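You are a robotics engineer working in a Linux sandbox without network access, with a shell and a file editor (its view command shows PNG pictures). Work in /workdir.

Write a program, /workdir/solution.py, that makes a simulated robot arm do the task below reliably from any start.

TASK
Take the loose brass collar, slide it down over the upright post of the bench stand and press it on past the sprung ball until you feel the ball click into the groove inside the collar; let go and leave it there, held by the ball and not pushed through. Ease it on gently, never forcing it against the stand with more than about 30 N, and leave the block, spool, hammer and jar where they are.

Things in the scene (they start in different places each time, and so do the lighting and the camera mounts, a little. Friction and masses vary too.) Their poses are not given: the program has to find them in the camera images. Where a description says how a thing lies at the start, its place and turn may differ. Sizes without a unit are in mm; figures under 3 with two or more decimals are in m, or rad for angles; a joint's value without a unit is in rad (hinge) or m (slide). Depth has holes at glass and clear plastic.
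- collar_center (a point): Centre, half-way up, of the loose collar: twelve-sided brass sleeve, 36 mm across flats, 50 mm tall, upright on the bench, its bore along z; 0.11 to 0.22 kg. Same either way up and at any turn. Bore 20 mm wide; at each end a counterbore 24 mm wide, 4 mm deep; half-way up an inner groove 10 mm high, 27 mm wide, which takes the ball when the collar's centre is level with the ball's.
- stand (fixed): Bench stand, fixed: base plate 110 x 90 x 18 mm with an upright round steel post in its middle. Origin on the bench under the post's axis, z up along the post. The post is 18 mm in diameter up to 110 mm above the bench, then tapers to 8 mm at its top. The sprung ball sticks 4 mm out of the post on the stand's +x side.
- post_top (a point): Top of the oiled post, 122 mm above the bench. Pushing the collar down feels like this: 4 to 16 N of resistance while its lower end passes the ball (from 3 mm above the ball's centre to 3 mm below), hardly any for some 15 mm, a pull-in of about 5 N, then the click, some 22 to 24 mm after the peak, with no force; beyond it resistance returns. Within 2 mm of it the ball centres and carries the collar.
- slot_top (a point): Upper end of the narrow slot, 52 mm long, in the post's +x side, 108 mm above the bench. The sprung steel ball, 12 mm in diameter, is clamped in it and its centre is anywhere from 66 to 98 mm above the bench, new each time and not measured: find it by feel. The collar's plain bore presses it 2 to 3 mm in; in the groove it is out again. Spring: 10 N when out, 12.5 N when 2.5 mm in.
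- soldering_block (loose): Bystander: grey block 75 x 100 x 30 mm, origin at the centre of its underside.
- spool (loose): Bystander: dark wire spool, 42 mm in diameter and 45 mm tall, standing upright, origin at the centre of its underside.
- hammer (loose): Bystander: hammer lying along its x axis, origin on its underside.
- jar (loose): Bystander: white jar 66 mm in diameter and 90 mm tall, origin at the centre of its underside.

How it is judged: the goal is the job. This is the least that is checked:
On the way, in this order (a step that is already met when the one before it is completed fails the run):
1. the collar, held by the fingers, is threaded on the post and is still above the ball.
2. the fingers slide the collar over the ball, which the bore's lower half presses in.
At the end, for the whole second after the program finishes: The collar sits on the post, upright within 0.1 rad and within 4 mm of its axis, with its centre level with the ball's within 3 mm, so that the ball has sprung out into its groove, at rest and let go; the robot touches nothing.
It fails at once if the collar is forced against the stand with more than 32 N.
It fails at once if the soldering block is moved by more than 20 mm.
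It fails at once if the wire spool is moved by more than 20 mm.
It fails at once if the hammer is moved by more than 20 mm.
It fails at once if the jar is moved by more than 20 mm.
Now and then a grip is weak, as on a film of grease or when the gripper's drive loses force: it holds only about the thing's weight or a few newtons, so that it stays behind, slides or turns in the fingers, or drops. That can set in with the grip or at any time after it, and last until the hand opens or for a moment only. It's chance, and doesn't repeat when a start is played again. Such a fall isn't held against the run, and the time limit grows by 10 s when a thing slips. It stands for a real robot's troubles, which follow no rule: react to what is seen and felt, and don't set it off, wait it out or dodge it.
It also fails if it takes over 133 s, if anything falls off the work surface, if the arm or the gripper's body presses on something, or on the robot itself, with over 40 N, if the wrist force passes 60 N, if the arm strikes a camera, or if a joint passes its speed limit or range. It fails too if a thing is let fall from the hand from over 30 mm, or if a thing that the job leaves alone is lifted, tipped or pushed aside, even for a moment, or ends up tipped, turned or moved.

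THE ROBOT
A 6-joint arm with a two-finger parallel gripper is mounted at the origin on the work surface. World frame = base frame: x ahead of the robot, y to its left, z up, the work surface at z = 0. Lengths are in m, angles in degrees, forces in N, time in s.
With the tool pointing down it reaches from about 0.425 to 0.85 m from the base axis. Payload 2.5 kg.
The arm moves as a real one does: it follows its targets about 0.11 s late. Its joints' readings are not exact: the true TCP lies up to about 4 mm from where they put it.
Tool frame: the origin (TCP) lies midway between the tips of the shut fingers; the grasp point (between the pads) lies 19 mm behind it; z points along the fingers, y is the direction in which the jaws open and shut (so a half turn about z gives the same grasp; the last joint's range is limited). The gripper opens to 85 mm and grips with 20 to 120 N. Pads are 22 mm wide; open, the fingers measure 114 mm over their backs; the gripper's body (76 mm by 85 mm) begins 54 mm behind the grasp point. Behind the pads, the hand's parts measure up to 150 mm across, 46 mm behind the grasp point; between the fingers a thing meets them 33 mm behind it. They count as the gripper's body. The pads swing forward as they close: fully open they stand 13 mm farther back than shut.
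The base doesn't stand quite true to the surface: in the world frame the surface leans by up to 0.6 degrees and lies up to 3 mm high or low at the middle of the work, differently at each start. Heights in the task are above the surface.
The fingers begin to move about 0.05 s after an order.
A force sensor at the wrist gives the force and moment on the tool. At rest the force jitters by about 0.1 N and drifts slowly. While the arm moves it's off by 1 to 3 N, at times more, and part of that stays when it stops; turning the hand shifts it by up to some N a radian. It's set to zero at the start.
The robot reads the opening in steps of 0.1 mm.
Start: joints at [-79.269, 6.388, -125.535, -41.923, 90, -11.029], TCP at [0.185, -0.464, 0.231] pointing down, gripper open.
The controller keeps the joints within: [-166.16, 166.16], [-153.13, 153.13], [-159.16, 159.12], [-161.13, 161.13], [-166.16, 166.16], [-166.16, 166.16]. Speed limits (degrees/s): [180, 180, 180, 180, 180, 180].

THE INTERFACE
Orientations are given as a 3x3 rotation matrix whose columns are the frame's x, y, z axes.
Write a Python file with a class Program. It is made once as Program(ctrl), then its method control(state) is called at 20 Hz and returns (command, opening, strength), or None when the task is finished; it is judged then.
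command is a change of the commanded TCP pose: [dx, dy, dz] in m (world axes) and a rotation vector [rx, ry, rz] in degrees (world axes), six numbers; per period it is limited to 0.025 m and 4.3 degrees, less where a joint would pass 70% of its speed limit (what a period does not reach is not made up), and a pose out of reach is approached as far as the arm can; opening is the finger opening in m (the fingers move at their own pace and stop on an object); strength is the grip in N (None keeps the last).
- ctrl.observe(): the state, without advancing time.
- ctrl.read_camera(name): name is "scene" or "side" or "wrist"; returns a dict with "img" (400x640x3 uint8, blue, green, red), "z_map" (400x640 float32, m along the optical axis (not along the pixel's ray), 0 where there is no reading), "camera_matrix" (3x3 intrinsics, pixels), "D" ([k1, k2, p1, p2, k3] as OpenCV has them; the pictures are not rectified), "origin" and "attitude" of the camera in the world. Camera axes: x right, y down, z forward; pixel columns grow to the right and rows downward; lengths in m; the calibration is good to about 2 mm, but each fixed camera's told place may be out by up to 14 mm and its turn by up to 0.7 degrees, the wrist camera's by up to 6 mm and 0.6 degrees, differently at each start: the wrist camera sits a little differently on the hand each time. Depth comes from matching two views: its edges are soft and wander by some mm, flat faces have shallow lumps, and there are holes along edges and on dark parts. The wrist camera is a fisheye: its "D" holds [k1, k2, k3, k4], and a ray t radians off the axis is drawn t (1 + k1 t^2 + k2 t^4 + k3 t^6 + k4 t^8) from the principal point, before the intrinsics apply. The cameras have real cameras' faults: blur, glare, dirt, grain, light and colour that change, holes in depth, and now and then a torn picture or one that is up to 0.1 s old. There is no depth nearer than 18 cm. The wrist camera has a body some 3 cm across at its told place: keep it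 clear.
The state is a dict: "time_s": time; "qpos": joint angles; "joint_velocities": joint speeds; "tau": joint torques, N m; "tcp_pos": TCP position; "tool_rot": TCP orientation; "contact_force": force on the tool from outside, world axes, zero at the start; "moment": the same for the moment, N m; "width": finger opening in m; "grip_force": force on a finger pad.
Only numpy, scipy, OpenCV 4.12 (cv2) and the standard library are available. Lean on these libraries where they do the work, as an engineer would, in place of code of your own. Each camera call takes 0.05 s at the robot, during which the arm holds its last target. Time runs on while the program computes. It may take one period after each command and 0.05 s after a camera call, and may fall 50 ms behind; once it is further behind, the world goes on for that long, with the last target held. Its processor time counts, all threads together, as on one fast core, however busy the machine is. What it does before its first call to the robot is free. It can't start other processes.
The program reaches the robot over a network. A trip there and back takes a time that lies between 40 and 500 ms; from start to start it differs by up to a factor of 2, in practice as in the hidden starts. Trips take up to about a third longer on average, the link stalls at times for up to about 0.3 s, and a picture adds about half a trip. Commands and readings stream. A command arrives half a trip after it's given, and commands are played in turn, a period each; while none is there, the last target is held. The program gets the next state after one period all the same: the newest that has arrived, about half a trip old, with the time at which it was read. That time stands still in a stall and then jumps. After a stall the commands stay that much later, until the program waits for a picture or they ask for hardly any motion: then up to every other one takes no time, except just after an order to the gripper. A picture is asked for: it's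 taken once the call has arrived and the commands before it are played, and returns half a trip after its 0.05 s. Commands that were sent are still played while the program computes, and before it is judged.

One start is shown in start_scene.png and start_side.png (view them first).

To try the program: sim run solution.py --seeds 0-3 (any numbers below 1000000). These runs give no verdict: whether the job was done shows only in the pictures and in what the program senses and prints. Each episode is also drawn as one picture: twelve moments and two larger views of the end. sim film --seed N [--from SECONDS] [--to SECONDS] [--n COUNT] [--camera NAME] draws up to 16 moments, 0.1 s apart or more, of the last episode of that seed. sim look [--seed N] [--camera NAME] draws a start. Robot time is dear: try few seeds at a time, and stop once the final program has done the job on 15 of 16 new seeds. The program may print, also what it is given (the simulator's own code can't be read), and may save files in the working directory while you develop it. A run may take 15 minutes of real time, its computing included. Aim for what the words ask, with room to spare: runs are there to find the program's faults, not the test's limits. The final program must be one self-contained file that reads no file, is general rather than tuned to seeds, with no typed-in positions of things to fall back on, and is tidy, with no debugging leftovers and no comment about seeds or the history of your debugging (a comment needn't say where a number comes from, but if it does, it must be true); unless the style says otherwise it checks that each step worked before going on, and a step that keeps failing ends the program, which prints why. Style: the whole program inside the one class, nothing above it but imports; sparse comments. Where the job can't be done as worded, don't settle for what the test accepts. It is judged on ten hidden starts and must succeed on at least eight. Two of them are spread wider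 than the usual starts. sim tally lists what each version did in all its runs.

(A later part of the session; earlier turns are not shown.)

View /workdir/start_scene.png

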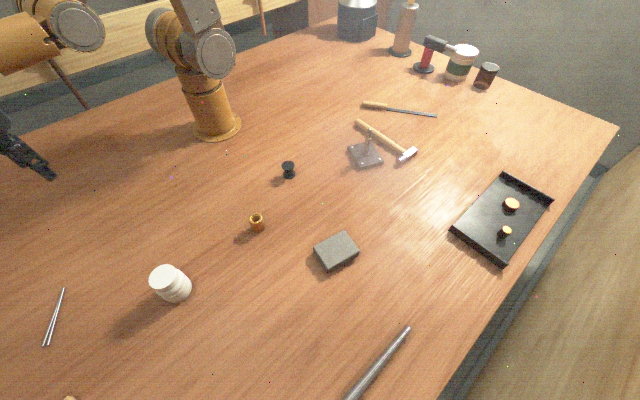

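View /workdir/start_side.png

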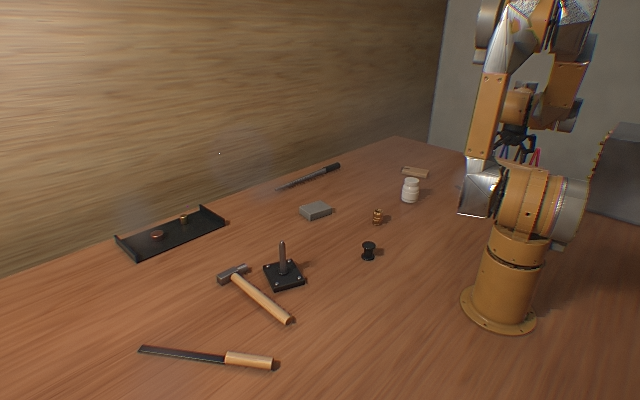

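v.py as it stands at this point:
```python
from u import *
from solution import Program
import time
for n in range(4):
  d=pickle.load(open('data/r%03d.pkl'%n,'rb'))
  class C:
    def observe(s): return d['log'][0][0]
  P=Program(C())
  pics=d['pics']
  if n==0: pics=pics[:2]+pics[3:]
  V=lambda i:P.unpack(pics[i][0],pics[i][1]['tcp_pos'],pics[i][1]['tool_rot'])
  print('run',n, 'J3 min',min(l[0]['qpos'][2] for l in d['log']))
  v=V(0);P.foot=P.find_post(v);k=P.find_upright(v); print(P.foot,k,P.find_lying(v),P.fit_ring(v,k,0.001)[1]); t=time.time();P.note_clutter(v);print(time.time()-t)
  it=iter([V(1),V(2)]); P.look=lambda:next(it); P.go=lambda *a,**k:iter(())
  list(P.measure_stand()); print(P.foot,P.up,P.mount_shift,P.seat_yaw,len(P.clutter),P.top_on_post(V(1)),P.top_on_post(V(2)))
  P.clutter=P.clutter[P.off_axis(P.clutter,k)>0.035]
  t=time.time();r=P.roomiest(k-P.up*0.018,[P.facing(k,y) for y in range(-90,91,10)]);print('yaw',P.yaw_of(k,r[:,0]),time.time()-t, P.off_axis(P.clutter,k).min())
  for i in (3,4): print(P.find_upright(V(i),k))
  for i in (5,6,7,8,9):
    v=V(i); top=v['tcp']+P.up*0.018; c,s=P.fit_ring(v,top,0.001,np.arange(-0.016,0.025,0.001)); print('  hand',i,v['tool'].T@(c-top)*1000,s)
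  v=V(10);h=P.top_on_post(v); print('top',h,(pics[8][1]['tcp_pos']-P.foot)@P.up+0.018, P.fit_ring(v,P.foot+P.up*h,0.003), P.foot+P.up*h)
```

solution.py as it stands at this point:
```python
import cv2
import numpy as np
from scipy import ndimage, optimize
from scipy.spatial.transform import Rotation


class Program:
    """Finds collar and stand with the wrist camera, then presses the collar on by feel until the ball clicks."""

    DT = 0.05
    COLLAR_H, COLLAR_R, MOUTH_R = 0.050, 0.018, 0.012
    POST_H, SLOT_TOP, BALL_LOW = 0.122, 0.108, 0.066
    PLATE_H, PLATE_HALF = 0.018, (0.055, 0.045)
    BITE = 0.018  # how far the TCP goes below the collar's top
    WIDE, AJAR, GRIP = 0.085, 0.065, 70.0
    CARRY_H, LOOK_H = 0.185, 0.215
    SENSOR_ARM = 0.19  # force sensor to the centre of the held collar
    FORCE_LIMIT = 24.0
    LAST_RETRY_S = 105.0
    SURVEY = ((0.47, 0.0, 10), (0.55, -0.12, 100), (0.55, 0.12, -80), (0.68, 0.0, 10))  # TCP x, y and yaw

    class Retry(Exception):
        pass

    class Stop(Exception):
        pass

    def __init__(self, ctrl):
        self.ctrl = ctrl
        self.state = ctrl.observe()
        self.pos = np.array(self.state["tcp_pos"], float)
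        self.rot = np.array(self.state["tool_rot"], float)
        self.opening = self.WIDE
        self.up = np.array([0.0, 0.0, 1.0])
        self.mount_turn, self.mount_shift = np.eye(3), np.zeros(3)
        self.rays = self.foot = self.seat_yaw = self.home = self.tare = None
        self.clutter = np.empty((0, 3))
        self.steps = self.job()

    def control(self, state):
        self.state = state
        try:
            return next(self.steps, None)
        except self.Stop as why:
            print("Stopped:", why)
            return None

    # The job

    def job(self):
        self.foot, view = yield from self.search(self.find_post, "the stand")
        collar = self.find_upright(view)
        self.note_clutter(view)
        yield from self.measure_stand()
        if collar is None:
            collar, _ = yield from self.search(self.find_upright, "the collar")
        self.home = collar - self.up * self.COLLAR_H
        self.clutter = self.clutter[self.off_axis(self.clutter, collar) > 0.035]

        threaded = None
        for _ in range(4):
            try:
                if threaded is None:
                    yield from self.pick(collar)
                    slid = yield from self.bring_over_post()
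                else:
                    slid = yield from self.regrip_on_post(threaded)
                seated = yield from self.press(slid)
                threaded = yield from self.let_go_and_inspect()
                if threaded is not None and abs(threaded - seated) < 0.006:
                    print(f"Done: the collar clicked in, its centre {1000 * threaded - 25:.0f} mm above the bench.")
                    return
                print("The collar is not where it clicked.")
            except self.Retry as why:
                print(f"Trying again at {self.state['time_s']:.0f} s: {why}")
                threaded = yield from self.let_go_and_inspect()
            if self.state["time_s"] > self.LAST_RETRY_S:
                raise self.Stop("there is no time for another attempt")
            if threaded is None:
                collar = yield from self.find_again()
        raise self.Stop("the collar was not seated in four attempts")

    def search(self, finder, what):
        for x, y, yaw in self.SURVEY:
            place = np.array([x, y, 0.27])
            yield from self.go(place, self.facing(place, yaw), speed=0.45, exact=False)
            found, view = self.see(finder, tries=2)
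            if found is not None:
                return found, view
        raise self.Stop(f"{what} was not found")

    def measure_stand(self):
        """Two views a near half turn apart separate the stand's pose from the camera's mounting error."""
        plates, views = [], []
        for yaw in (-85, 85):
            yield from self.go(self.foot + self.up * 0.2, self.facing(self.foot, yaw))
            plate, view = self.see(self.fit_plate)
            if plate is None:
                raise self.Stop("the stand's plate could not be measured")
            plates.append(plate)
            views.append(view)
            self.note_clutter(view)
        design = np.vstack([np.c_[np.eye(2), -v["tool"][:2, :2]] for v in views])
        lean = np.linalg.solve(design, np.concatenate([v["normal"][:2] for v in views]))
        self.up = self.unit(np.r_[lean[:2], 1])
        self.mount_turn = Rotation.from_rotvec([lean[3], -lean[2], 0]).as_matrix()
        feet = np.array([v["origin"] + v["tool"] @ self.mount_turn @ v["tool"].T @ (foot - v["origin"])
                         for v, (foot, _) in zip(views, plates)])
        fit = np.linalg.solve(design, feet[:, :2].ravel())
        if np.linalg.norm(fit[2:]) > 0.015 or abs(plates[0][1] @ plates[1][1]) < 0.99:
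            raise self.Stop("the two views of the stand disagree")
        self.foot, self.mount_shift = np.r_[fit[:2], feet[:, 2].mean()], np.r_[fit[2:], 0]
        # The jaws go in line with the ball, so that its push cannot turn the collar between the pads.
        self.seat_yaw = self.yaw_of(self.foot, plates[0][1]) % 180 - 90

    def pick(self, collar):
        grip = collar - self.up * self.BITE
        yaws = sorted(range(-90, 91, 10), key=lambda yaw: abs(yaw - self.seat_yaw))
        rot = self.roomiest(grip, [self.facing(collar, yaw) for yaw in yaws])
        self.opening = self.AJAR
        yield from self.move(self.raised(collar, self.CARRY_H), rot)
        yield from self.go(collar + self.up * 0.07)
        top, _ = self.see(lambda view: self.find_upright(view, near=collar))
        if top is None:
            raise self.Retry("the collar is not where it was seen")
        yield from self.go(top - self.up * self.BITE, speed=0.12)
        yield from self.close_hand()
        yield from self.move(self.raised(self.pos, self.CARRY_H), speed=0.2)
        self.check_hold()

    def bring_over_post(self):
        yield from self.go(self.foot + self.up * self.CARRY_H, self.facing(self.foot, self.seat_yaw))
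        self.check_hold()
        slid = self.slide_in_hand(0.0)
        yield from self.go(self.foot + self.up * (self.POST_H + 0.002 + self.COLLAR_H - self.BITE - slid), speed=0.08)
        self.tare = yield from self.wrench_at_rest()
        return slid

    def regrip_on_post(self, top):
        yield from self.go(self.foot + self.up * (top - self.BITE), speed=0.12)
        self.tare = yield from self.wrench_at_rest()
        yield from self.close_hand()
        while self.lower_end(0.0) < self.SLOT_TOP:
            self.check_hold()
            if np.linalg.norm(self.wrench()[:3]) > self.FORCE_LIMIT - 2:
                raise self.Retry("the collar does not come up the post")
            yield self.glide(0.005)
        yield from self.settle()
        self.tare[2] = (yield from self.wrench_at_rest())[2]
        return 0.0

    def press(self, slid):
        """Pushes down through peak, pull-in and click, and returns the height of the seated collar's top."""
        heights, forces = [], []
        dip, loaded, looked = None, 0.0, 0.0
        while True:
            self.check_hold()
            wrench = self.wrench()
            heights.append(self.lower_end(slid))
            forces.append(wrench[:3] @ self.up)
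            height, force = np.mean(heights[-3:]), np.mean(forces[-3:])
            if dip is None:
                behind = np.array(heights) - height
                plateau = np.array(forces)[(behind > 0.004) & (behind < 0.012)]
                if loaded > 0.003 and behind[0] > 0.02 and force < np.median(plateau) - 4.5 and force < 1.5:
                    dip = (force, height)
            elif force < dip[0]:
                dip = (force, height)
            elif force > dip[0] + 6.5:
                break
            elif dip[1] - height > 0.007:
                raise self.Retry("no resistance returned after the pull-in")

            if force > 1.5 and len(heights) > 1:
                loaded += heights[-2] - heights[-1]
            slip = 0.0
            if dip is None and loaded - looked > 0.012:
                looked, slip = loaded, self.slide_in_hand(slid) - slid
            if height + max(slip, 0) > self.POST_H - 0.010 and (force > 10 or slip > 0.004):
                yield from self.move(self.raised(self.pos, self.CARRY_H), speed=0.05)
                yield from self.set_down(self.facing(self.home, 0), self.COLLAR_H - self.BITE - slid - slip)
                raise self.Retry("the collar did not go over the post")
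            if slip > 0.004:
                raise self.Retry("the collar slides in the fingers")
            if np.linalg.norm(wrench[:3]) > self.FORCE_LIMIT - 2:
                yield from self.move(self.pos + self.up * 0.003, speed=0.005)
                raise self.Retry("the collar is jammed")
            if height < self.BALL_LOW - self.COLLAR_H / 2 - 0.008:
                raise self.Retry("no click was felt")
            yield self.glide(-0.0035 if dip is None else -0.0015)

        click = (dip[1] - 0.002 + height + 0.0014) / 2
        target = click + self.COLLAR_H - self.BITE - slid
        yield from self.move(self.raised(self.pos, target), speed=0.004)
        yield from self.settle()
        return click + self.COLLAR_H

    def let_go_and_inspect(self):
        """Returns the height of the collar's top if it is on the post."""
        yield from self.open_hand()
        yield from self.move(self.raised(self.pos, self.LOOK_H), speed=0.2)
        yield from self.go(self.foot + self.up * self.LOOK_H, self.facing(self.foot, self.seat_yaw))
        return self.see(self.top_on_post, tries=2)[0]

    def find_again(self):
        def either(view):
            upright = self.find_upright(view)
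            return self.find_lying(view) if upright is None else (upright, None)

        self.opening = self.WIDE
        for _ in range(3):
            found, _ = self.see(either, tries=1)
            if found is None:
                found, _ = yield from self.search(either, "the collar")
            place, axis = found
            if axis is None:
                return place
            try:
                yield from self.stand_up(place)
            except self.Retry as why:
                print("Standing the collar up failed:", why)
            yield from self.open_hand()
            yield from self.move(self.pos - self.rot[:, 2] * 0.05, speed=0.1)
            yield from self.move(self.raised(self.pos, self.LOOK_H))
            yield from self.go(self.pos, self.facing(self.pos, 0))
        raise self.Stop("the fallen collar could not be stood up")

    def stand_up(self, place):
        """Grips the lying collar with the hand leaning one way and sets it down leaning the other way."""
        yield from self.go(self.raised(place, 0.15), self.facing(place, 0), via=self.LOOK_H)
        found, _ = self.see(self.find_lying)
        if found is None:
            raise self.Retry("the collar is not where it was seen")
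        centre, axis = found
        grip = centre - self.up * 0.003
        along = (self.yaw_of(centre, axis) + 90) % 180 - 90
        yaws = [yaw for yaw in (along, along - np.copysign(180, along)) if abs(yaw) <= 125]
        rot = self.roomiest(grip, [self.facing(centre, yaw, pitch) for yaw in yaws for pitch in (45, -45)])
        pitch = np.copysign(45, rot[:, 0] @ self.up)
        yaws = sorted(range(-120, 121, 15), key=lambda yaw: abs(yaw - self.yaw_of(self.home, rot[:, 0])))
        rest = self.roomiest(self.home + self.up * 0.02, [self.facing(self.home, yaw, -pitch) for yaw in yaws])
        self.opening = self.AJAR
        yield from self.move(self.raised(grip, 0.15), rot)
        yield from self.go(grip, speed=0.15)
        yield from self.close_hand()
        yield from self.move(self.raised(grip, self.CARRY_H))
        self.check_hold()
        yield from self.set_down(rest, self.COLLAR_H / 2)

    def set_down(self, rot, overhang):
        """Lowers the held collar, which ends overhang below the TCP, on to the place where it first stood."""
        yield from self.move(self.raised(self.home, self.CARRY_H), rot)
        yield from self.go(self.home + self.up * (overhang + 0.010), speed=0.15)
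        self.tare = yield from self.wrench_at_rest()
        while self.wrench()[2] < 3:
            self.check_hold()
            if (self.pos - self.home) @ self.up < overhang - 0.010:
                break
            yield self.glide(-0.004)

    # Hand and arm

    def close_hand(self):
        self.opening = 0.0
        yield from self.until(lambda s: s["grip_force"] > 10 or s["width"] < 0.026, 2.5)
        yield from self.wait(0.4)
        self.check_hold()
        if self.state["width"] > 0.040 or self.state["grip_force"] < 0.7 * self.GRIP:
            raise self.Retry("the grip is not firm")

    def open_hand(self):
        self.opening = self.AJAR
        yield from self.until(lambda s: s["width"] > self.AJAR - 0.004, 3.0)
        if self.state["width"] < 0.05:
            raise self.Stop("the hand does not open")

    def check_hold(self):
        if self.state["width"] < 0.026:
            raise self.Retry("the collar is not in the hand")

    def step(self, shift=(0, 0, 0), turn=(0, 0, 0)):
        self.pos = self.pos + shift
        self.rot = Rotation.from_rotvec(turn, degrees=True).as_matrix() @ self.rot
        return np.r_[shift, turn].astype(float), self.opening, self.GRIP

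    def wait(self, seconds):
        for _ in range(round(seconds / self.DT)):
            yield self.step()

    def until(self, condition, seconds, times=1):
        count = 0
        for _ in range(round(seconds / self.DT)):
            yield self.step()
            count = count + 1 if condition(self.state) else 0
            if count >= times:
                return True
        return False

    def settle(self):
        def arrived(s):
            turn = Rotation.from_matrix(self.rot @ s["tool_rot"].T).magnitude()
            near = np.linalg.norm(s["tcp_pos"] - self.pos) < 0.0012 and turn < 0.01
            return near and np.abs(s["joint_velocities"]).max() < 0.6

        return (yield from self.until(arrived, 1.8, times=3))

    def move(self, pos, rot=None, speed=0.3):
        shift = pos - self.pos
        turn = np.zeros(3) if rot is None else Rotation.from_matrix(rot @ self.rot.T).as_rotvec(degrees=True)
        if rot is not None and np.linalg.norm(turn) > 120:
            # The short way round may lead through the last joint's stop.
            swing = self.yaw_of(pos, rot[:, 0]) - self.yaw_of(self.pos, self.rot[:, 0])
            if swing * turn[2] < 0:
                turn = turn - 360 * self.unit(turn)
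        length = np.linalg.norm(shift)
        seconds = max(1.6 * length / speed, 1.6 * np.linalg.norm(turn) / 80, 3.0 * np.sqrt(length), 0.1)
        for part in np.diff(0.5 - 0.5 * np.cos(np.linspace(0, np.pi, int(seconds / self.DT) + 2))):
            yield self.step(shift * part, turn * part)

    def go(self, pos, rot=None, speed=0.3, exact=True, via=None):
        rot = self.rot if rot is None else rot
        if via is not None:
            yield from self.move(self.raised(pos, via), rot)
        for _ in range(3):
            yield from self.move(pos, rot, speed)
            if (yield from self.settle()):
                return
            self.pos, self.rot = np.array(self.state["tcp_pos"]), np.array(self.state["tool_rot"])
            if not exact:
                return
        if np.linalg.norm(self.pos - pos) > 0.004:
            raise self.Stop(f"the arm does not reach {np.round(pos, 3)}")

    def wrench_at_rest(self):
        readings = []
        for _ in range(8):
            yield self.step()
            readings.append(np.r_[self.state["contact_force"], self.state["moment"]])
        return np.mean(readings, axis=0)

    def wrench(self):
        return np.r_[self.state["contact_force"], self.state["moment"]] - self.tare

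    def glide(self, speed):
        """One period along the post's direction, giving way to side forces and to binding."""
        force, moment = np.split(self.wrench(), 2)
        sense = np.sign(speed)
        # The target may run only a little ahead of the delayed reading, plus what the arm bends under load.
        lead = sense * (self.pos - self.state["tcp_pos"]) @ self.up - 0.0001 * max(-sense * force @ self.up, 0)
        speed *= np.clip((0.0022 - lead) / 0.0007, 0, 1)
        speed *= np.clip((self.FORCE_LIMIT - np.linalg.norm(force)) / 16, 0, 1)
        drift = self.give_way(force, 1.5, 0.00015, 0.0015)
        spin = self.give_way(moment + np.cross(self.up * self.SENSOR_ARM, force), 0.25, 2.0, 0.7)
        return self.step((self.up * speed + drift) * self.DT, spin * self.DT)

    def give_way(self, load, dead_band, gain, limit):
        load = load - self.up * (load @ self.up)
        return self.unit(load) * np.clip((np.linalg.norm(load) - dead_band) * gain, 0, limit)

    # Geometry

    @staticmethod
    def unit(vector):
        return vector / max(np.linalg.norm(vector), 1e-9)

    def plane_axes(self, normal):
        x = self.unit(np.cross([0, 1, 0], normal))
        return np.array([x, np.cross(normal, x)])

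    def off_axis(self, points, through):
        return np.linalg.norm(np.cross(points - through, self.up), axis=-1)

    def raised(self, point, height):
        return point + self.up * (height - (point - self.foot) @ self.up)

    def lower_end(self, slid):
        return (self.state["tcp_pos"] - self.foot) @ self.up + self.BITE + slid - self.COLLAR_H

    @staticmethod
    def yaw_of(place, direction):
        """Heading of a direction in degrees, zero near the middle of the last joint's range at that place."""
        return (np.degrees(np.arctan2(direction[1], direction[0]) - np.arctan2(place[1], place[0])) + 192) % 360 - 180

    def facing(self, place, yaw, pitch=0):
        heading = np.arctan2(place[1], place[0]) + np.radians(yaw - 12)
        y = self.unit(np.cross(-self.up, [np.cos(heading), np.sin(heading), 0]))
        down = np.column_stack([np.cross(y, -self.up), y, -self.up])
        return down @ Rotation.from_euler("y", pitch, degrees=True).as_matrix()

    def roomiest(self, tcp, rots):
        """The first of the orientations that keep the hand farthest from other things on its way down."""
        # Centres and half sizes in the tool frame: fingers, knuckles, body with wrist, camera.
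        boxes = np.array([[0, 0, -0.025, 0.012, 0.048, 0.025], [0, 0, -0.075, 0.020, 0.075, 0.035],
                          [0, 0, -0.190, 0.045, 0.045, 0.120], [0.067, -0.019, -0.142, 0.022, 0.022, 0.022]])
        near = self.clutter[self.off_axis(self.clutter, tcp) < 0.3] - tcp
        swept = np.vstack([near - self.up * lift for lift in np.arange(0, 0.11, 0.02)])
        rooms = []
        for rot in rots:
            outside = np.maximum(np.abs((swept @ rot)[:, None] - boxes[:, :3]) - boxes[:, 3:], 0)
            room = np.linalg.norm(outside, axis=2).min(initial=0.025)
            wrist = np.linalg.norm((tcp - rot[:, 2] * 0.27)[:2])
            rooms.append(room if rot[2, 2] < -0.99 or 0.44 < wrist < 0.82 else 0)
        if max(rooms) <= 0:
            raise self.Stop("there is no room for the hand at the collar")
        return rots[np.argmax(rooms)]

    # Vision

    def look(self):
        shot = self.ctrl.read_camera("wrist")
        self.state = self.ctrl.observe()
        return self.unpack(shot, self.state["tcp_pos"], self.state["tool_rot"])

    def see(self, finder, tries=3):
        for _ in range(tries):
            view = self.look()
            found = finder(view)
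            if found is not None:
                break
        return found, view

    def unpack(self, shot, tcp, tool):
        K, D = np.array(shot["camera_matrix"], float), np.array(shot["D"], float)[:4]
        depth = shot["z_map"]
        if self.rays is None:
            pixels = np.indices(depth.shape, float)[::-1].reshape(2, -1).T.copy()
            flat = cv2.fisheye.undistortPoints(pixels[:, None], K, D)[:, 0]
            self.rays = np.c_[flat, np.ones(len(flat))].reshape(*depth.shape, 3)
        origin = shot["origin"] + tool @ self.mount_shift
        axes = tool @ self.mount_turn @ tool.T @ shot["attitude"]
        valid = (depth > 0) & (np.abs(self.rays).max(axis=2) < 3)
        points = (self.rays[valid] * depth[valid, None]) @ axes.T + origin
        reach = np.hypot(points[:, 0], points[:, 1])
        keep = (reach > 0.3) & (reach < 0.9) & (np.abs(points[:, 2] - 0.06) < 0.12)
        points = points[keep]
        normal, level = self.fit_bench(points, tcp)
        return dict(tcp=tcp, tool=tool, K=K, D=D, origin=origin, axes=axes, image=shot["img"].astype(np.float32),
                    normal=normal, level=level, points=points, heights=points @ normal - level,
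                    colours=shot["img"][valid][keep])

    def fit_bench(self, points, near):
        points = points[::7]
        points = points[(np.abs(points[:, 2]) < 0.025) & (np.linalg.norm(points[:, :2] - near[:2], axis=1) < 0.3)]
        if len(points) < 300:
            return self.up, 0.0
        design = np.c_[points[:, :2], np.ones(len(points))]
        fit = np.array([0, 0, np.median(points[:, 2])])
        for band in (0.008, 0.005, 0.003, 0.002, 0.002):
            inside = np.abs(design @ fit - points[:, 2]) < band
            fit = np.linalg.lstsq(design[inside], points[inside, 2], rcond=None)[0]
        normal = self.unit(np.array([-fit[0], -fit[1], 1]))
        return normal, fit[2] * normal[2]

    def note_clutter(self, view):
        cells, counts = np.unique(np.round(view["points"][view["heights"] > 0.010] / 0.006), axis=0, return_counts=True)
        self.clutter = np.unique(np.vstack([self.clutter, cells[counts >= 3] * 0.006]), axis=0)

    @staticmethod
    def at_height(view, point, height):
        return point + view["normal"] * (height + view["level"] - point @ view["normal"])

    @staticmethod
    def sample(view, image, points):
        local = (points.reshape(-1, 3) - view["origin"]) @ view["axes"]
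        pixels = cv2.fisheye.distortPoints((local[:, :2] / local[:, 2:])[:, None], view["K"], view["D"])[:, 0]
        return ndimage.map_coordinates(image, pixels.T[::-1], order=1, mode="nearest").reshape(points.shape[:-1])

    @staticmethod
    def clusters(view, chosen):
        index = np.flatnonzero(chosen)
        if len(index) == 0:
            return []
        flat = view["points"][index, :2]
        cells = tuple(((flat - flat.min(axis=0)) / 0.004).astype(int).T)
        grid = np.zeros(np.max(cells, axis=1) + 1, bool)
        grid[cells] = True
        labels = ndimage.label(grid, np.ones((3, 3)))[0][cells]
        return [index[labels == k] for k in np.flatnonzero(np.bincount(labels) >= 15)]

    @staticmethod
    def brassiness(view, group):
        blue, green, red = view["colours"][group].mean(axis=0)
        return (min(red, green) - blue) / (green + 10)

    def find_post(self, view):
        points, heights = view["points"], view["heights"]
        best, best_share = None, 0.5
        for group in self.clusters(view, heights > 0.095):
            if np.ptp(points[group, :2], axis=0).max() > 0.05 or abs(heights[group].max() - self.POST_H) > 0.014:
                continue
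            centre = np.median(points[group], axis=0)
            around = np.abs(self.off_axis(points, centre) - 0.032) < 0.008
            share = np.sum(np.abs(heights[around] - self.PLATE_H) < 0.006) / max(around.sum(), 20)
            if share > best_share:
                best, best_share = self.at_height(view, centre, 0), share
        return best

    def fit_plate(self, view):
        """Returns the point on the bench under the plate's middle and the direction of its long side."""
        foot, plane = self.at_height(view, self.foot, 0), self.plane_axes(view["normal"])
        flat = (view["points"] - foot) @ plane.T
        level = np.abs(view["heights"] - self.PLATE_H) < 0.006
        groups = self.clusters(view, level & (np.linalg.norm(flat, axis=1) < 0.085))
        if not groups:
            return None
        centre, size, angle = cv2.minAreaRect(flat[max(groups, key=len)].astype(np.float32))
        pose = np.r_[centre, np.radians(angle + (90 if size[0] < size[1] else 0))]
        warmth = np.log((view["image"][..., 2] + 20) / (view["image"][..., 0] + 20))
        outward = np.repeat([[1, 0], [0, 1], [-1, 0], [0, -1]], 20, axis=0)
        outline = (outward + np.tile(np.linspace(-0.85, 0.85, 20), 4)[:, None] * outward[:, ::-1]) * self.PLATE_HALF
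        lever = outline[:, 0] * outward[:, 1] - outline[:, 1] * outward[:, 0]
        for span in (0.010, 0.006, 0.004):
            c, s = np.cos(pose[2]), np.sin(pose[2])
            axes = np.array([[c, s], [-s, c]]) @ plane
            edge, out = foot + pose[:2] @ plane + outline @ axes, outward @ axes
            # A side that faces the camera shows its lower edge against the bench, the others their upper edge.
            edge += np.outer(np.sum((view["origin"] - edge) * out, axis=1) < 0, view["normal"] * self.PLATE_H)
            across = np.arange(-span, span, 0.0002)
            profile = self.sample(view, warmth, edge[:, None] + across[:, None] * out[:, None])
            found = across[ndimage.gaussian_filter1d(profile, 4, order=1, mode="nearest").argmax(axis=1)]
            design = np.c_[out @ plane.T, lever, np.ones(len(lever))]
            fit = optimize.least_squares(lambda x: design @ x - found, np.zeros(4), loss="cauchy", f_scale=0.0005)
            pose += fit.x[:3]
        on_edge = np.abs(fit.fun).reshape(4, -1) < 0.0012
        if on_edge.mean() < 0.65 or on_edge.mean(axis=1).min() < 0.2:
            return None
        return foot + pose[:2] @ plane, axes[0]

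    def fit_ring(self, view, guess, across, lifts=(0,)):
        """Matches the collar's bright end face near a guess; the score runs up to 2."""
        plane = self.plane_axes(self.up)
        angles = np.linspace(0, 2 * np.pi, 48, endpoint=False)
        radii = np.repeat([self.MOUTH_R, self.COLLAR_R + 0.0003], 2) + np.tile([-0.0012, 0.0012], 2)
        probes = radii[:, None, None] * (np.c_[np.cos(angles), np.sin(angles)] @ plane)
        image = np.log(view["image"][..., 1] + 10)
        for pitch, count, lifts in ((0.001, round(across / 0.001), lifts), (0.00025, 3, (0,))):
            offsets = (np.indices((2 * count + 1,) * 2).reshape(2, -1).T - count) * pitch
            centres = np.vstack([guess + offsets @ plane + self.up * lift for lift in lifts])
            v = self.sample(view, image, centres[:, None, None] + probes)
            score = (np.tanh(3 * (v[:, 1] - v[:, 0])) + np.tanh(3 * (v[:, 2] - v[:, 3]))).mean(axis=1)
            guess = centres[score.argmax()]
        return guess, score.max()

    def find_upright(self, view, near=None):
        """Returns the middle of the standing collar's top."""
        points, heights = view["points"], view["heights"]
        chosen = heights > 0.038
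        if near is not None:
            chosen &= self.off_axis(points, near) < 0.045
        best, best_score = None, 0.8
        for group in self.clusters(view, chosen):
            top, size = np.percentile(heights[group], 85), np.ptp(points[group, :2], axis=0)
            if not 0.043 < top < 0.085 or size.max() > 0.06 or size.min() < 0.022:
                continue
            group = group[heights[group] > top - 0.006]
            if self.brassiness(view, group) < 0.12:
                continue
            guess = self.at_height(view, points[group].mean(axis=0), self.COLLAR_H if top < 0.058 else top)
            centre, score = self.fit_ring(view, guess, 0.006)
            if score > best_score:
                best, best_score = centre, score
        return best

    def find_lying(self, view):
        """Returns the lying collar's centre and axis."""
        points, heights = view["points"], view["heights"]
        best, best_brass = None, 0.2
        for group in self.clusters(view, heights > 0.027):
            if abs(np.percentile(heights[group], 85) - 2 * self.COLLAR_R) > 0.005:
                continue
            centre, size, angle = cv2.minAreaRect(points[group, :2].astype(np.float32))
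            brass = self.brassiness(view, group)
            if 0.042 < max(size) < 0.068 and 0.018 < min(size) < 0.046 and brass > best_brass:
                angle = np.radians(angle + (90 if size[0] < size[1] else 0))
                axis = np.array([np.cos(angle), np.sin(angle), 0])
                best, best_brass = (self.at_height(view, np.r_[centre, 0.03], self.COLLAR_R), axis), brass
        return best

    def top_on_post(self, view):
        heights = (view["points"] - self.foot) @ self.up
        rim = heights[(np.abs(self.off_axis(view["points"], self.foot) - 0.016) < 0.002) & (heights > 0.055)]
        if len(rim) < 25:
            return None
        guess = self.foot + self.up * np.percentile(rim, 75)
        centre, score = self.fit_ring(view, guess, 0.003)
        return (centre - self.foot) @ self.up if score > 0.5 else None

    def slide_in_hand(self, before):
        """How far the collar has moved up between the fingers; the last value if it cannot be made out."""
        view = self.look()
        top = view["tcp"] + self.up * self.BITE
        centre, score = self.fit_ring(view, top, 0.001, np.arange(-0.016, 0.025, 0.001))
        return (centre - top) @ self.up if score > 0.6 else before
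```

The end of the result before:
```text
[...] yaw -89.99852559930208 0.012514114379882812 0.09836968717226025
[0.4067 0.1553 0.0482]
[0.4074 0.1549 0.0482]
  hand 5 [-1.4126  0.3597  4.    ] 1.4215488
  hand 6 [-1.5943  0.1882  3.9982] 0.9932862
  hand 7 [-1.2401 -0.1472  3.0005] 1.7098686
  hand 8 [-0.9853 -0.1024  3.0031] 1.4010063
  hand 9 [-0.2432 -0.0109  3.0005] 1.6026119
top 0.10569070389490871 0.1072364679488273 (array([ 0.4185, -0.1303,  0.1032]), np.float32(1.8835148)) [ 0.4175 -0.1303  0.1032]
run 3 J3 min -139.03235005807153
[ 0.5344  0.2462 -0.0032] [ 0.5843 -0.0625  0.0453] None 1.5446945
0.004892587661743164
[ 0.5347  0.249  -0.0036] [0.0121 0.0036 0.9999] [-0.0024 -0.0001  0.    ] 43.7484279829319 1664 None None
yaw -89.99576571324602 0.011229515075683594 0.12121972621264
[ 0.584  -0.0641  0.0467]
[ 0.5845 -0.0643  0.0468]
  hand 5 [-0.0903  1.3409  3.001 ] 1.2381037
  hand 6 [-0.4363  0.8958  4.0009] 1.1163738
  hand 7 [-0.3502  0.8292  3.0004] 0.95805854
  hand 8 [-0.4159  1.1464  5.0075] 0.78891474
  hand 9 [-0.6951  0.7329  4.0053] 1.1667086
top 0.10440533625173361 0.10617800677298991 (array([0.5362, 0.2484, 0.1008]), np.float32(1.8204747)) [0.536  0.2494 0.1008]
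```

```bash
cd /workdir; python3 - <<'E'
s=open('solution.py').read()
def between(a,b,new):
    global s
    i=s.index(a); j=s.index(b,i) if b else len(s); s=s[:i]+new+s[j:]
def rep(a,b):
    global s
    assert s.count(a)==1,(a,s.count(a)); s=s.replace(a,b)
between("    def fit_ring","    def find_upright",'''    def ring_scores(self, view, centres):
        """How well the collar's bright end face shows at each centre, up to 2."""
        angles = np.linspace(0, 2 * np.pi, 48, endpoint=False)
        radii = np.repeat([self.MOUTH_R, self.COLLAR_R + 0.0003], 2) + np.tile([-0.0012, 0.0012], 2)
        probes = radii[:, None, None] * (np.c_[np.cos(angles), np.sin(angles)] @ self.plane_axes(self.up))
        v = self.sample(view, np.log(view["image"][..., 1] + 10), centres[:, None, None] + probes)
        return (np.tanh(3 * (v[:, 1] - v[:, 0])) + np.tanh(3 * (v[:, 2] - v[:, 3]))).mean(axis=1)

    def fit_ring(self, view, guess):
        for pitch, count in ((0.001, 6), (0.00025, 3)):
            offsets = (np.indices((2 * count + 1,) * 2).reshape(2, -1).T - count) * pitch
            centres = guess + offsets @ self.plane_axes(self.up)
            scores = self.ring_scores(view, centres)
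            guess = centres[scores.argmax()]
        return guess, scores.max()

''')
rep("self.fit_ring(view, guess, 0.006)","self.fit_ring(view, guess)")
between("        guess = self.foot + self.up * np.percentile",None,'''        top = np.percentile(rim, 75)
        return top if self.fit_ring(view, self.foot + self.up * top)[1] > 0.5 else None

    def slide_in_hand(self, before):
        """How far the collar has moved up between the fingers; the last value if it cannot be made out."""
        view = self.look()
        sideways, slides = np.mgrid[-0.002:0.0021:0.0005, -0.016:0.026:0.0005].reshape(2, -1)
        centres = view["tcp"] + np.outer(self.BITE + slides, self.up) + np.outer(sideways, view["tool"][:, 1])
        scores = self.ring_scores(view, centres)
        return slides[scores.argmax()] if scores.max() > 0.5 else before
''')
between("    def move(","    def wrench_at_rest",'''    def move(self, pos, rot=None, speed=0.3):
        """Eases to a pose round the base, turning the hand in a way that keeps the last joint off its stop."""
        def polar(p, r):
            pitch = np.degrees(np.arcsin(r[:, 0] @ self.up))
            yaw = self.yaw_of(p, r[:, 0])
            rest = Rotation.from_matrix(r @ self.facing(p, yaw, pitch).T).as_rotvec()
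            return np.r_[np.hypot(p[0], p[1]), np.arctan2(p[1], p[0]), p[2], yaw, pitch, rest]

        start = polar(self.pos, self.rot)
        change = polar(pos, self.rot if rot is None else rot) - start
        length = np.linalg.norm(pos - self.pos)
        angle = np.hypot(change[3] + np.degrees(change[1]), change[4])
        seconds = max(1.6 * length / speed, 1.6 * angle / 80, 3.0 * np.sqrt(length), 0.1)
        for part in 0.5 - 0.5 * np.cos(np.linspace(0, np.pi, int(seconds / self.DT) + 2)[1:]):
            radius, bearing, z, yaw, pitch, *rest = start + part * change
            p = np.array([radius * np.cos(bearing), radius * np.sin(bearing), z])
            turn = Rotation.from_rotvec(rest) * Rotation.from_matrix(self.facing(p, yaw, pitch) @ self.rot.T)
            yield self.step(p - self.pos, turn.as_rotvec(degrees=True))

    def go(self, pos, rot=None, speed=0.3, exact=True):
        rot = self.rot if rot is None else rot
        for _ in range(3):
            yield from self.move(pos, rot, speed)
            if (yield from self.settle()):
                return
            self.pos, self.rot = np.array(self.state["tcp_pos"]), np.array(self.state["tool_rot"])
            if not exact:
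                return
        if np.linalg.norm(self.pos - pos) > 0.004:
            raise self.Stop(f"the arm does not reach {np.round(pos, 3)}")

''')
rep("""        yield from self.go(self.raised(place, 0.15), self.facing(place, 0), via=self.LOOK_H)
""","""        yield from self.go(self.raised(place, self.CARRY_H), self.facing(place, 0))
""")
between("        pitch = np.copysign(45","        self.opening = self.AJAR","")
rep("yield from self.move(self.raised(grip, 0.15), rot)","yield from self.move(self.raised(grip, self.CARRY_H), rot)")
rep("self.set_down(rest, self.COLLAR_H / 2)","self.set_down(-np.copysign(45, rot[:, 0] @ self.up), self.COLLAR_H / 2)")
rep("def set_down(self, rot, overhang)","def set_down(self, pitch, overhang)")
rep("""        yield from self.move(self.raised(self.home, self.CARRY_H), rot)
""","""        yaws = sorted(range(-120, 121, 15), key=lambda yaw: abs(yaw - self.yaw_of(self.pos, self.rot[:, 0])))
        rot = self.roomiest(self.home + self.up * overhang, [self.facing(self.home, yaw, pitch) for yaw in yaws])
        yield from self.move(self.raised(self.home, self.CARRY_H), rot)
""")
rep("self.set_down(self.facing(self.home, 0), ","self.set_down(0, ")
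rep("if loaded > 0.003 and behind[0] > 0.02 and force < np.median(plateau) - 4.5 and force < 1.5:","if height < self.BALL_HIGH - 0.014 and force < min(np.median(plateau) - 4.5, 1.5):")
rep("""raise self.Retry("no resistance returned after the pull-in")""","dip = None")
rep("POST_H, SLOT_TOP, BALL_LOW = 0.122, 0.108, 0.066","POST_H, SLOT_TOP, BALL_LOW, BALL_HIGH = 0.122, 0.108, 0.066, 0.098")
s=s.replace("slip > 0.004","slip > 0.005").replace("self.FORCE_LIMIT - 2","self.FORCE_LIMIT").replace("(self.FORCE_LIMIT - np.linalg.norm(force)) / 16","(self.FORCE_LIMIT + 2 - np.linalg.norm(force)) / 18")
rep("abs(threaded - seated) < 0.006","abs(threaded - seated) < 0.007")
rep("    LAST_RETRY_S = 105.0","    LAST_RETRY_S, DEADLINE_S = 105.0, 143.0")
rep("""        try:
            return next""","""        try:
            if state["time_s"] > self.DEADLINE_S:
                raise self.Stop("the time is up")
            return next""")
open('solution.py','w').write(s)
s=open('v.py').read()
i=s.index("    v=V(i); top=");
s=s[:i]+"    P.look=lambda:V(i); print('  hand',i,P.slide_in_hand(np.nan)*1000)\n  print(P.top_on_post(V(10)))\n"
open('v.py','w').write(s.replace("fit_ring(v,k,0.001)","fit_ring(v,k)"))
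E
python3 v.py | grep -E "run|hand|^0.[01]"
```

```text
run 0 J3 min -138.8873300094459
0.006692409515380859
  hand 5 1.0000000000000009
  hand 6 1.0000000000000009
  hand 7 1.0000000000000009
  hand 8 5.500000000000002
  hand 9 4.0
0.12147663797912592
run 1 J3 min -138.90320461719497
0.005234956741333008
  hand 5 -0.5000000000000004
  hand 6 -2.999999999999999
  hand 7 -2.5000000000000004
  hand 8 1.5000000000000013
  hand 9 -0.5000000000000004
0.09423239296316128
run 2 J3 min -147.20946512232874
0.005176544189453125
  hand 5 -1.4999999999999996
  hand 6 -2.0
  hand 7 -1.0000000000000009
  hand 8 -1.0000000000000009
  hand 9 -2.999999999999999
0.10569070389490873
run 3 J3 min -139.03235005807153
0.005845308303833008
  hand 5 -2.999999999999999
  hand 6 -3.4999999999999996
  hand 7 -2.0
  hand 8 -4.0
  hand 9 -2.5000000000000004
0.10440533625173362
```

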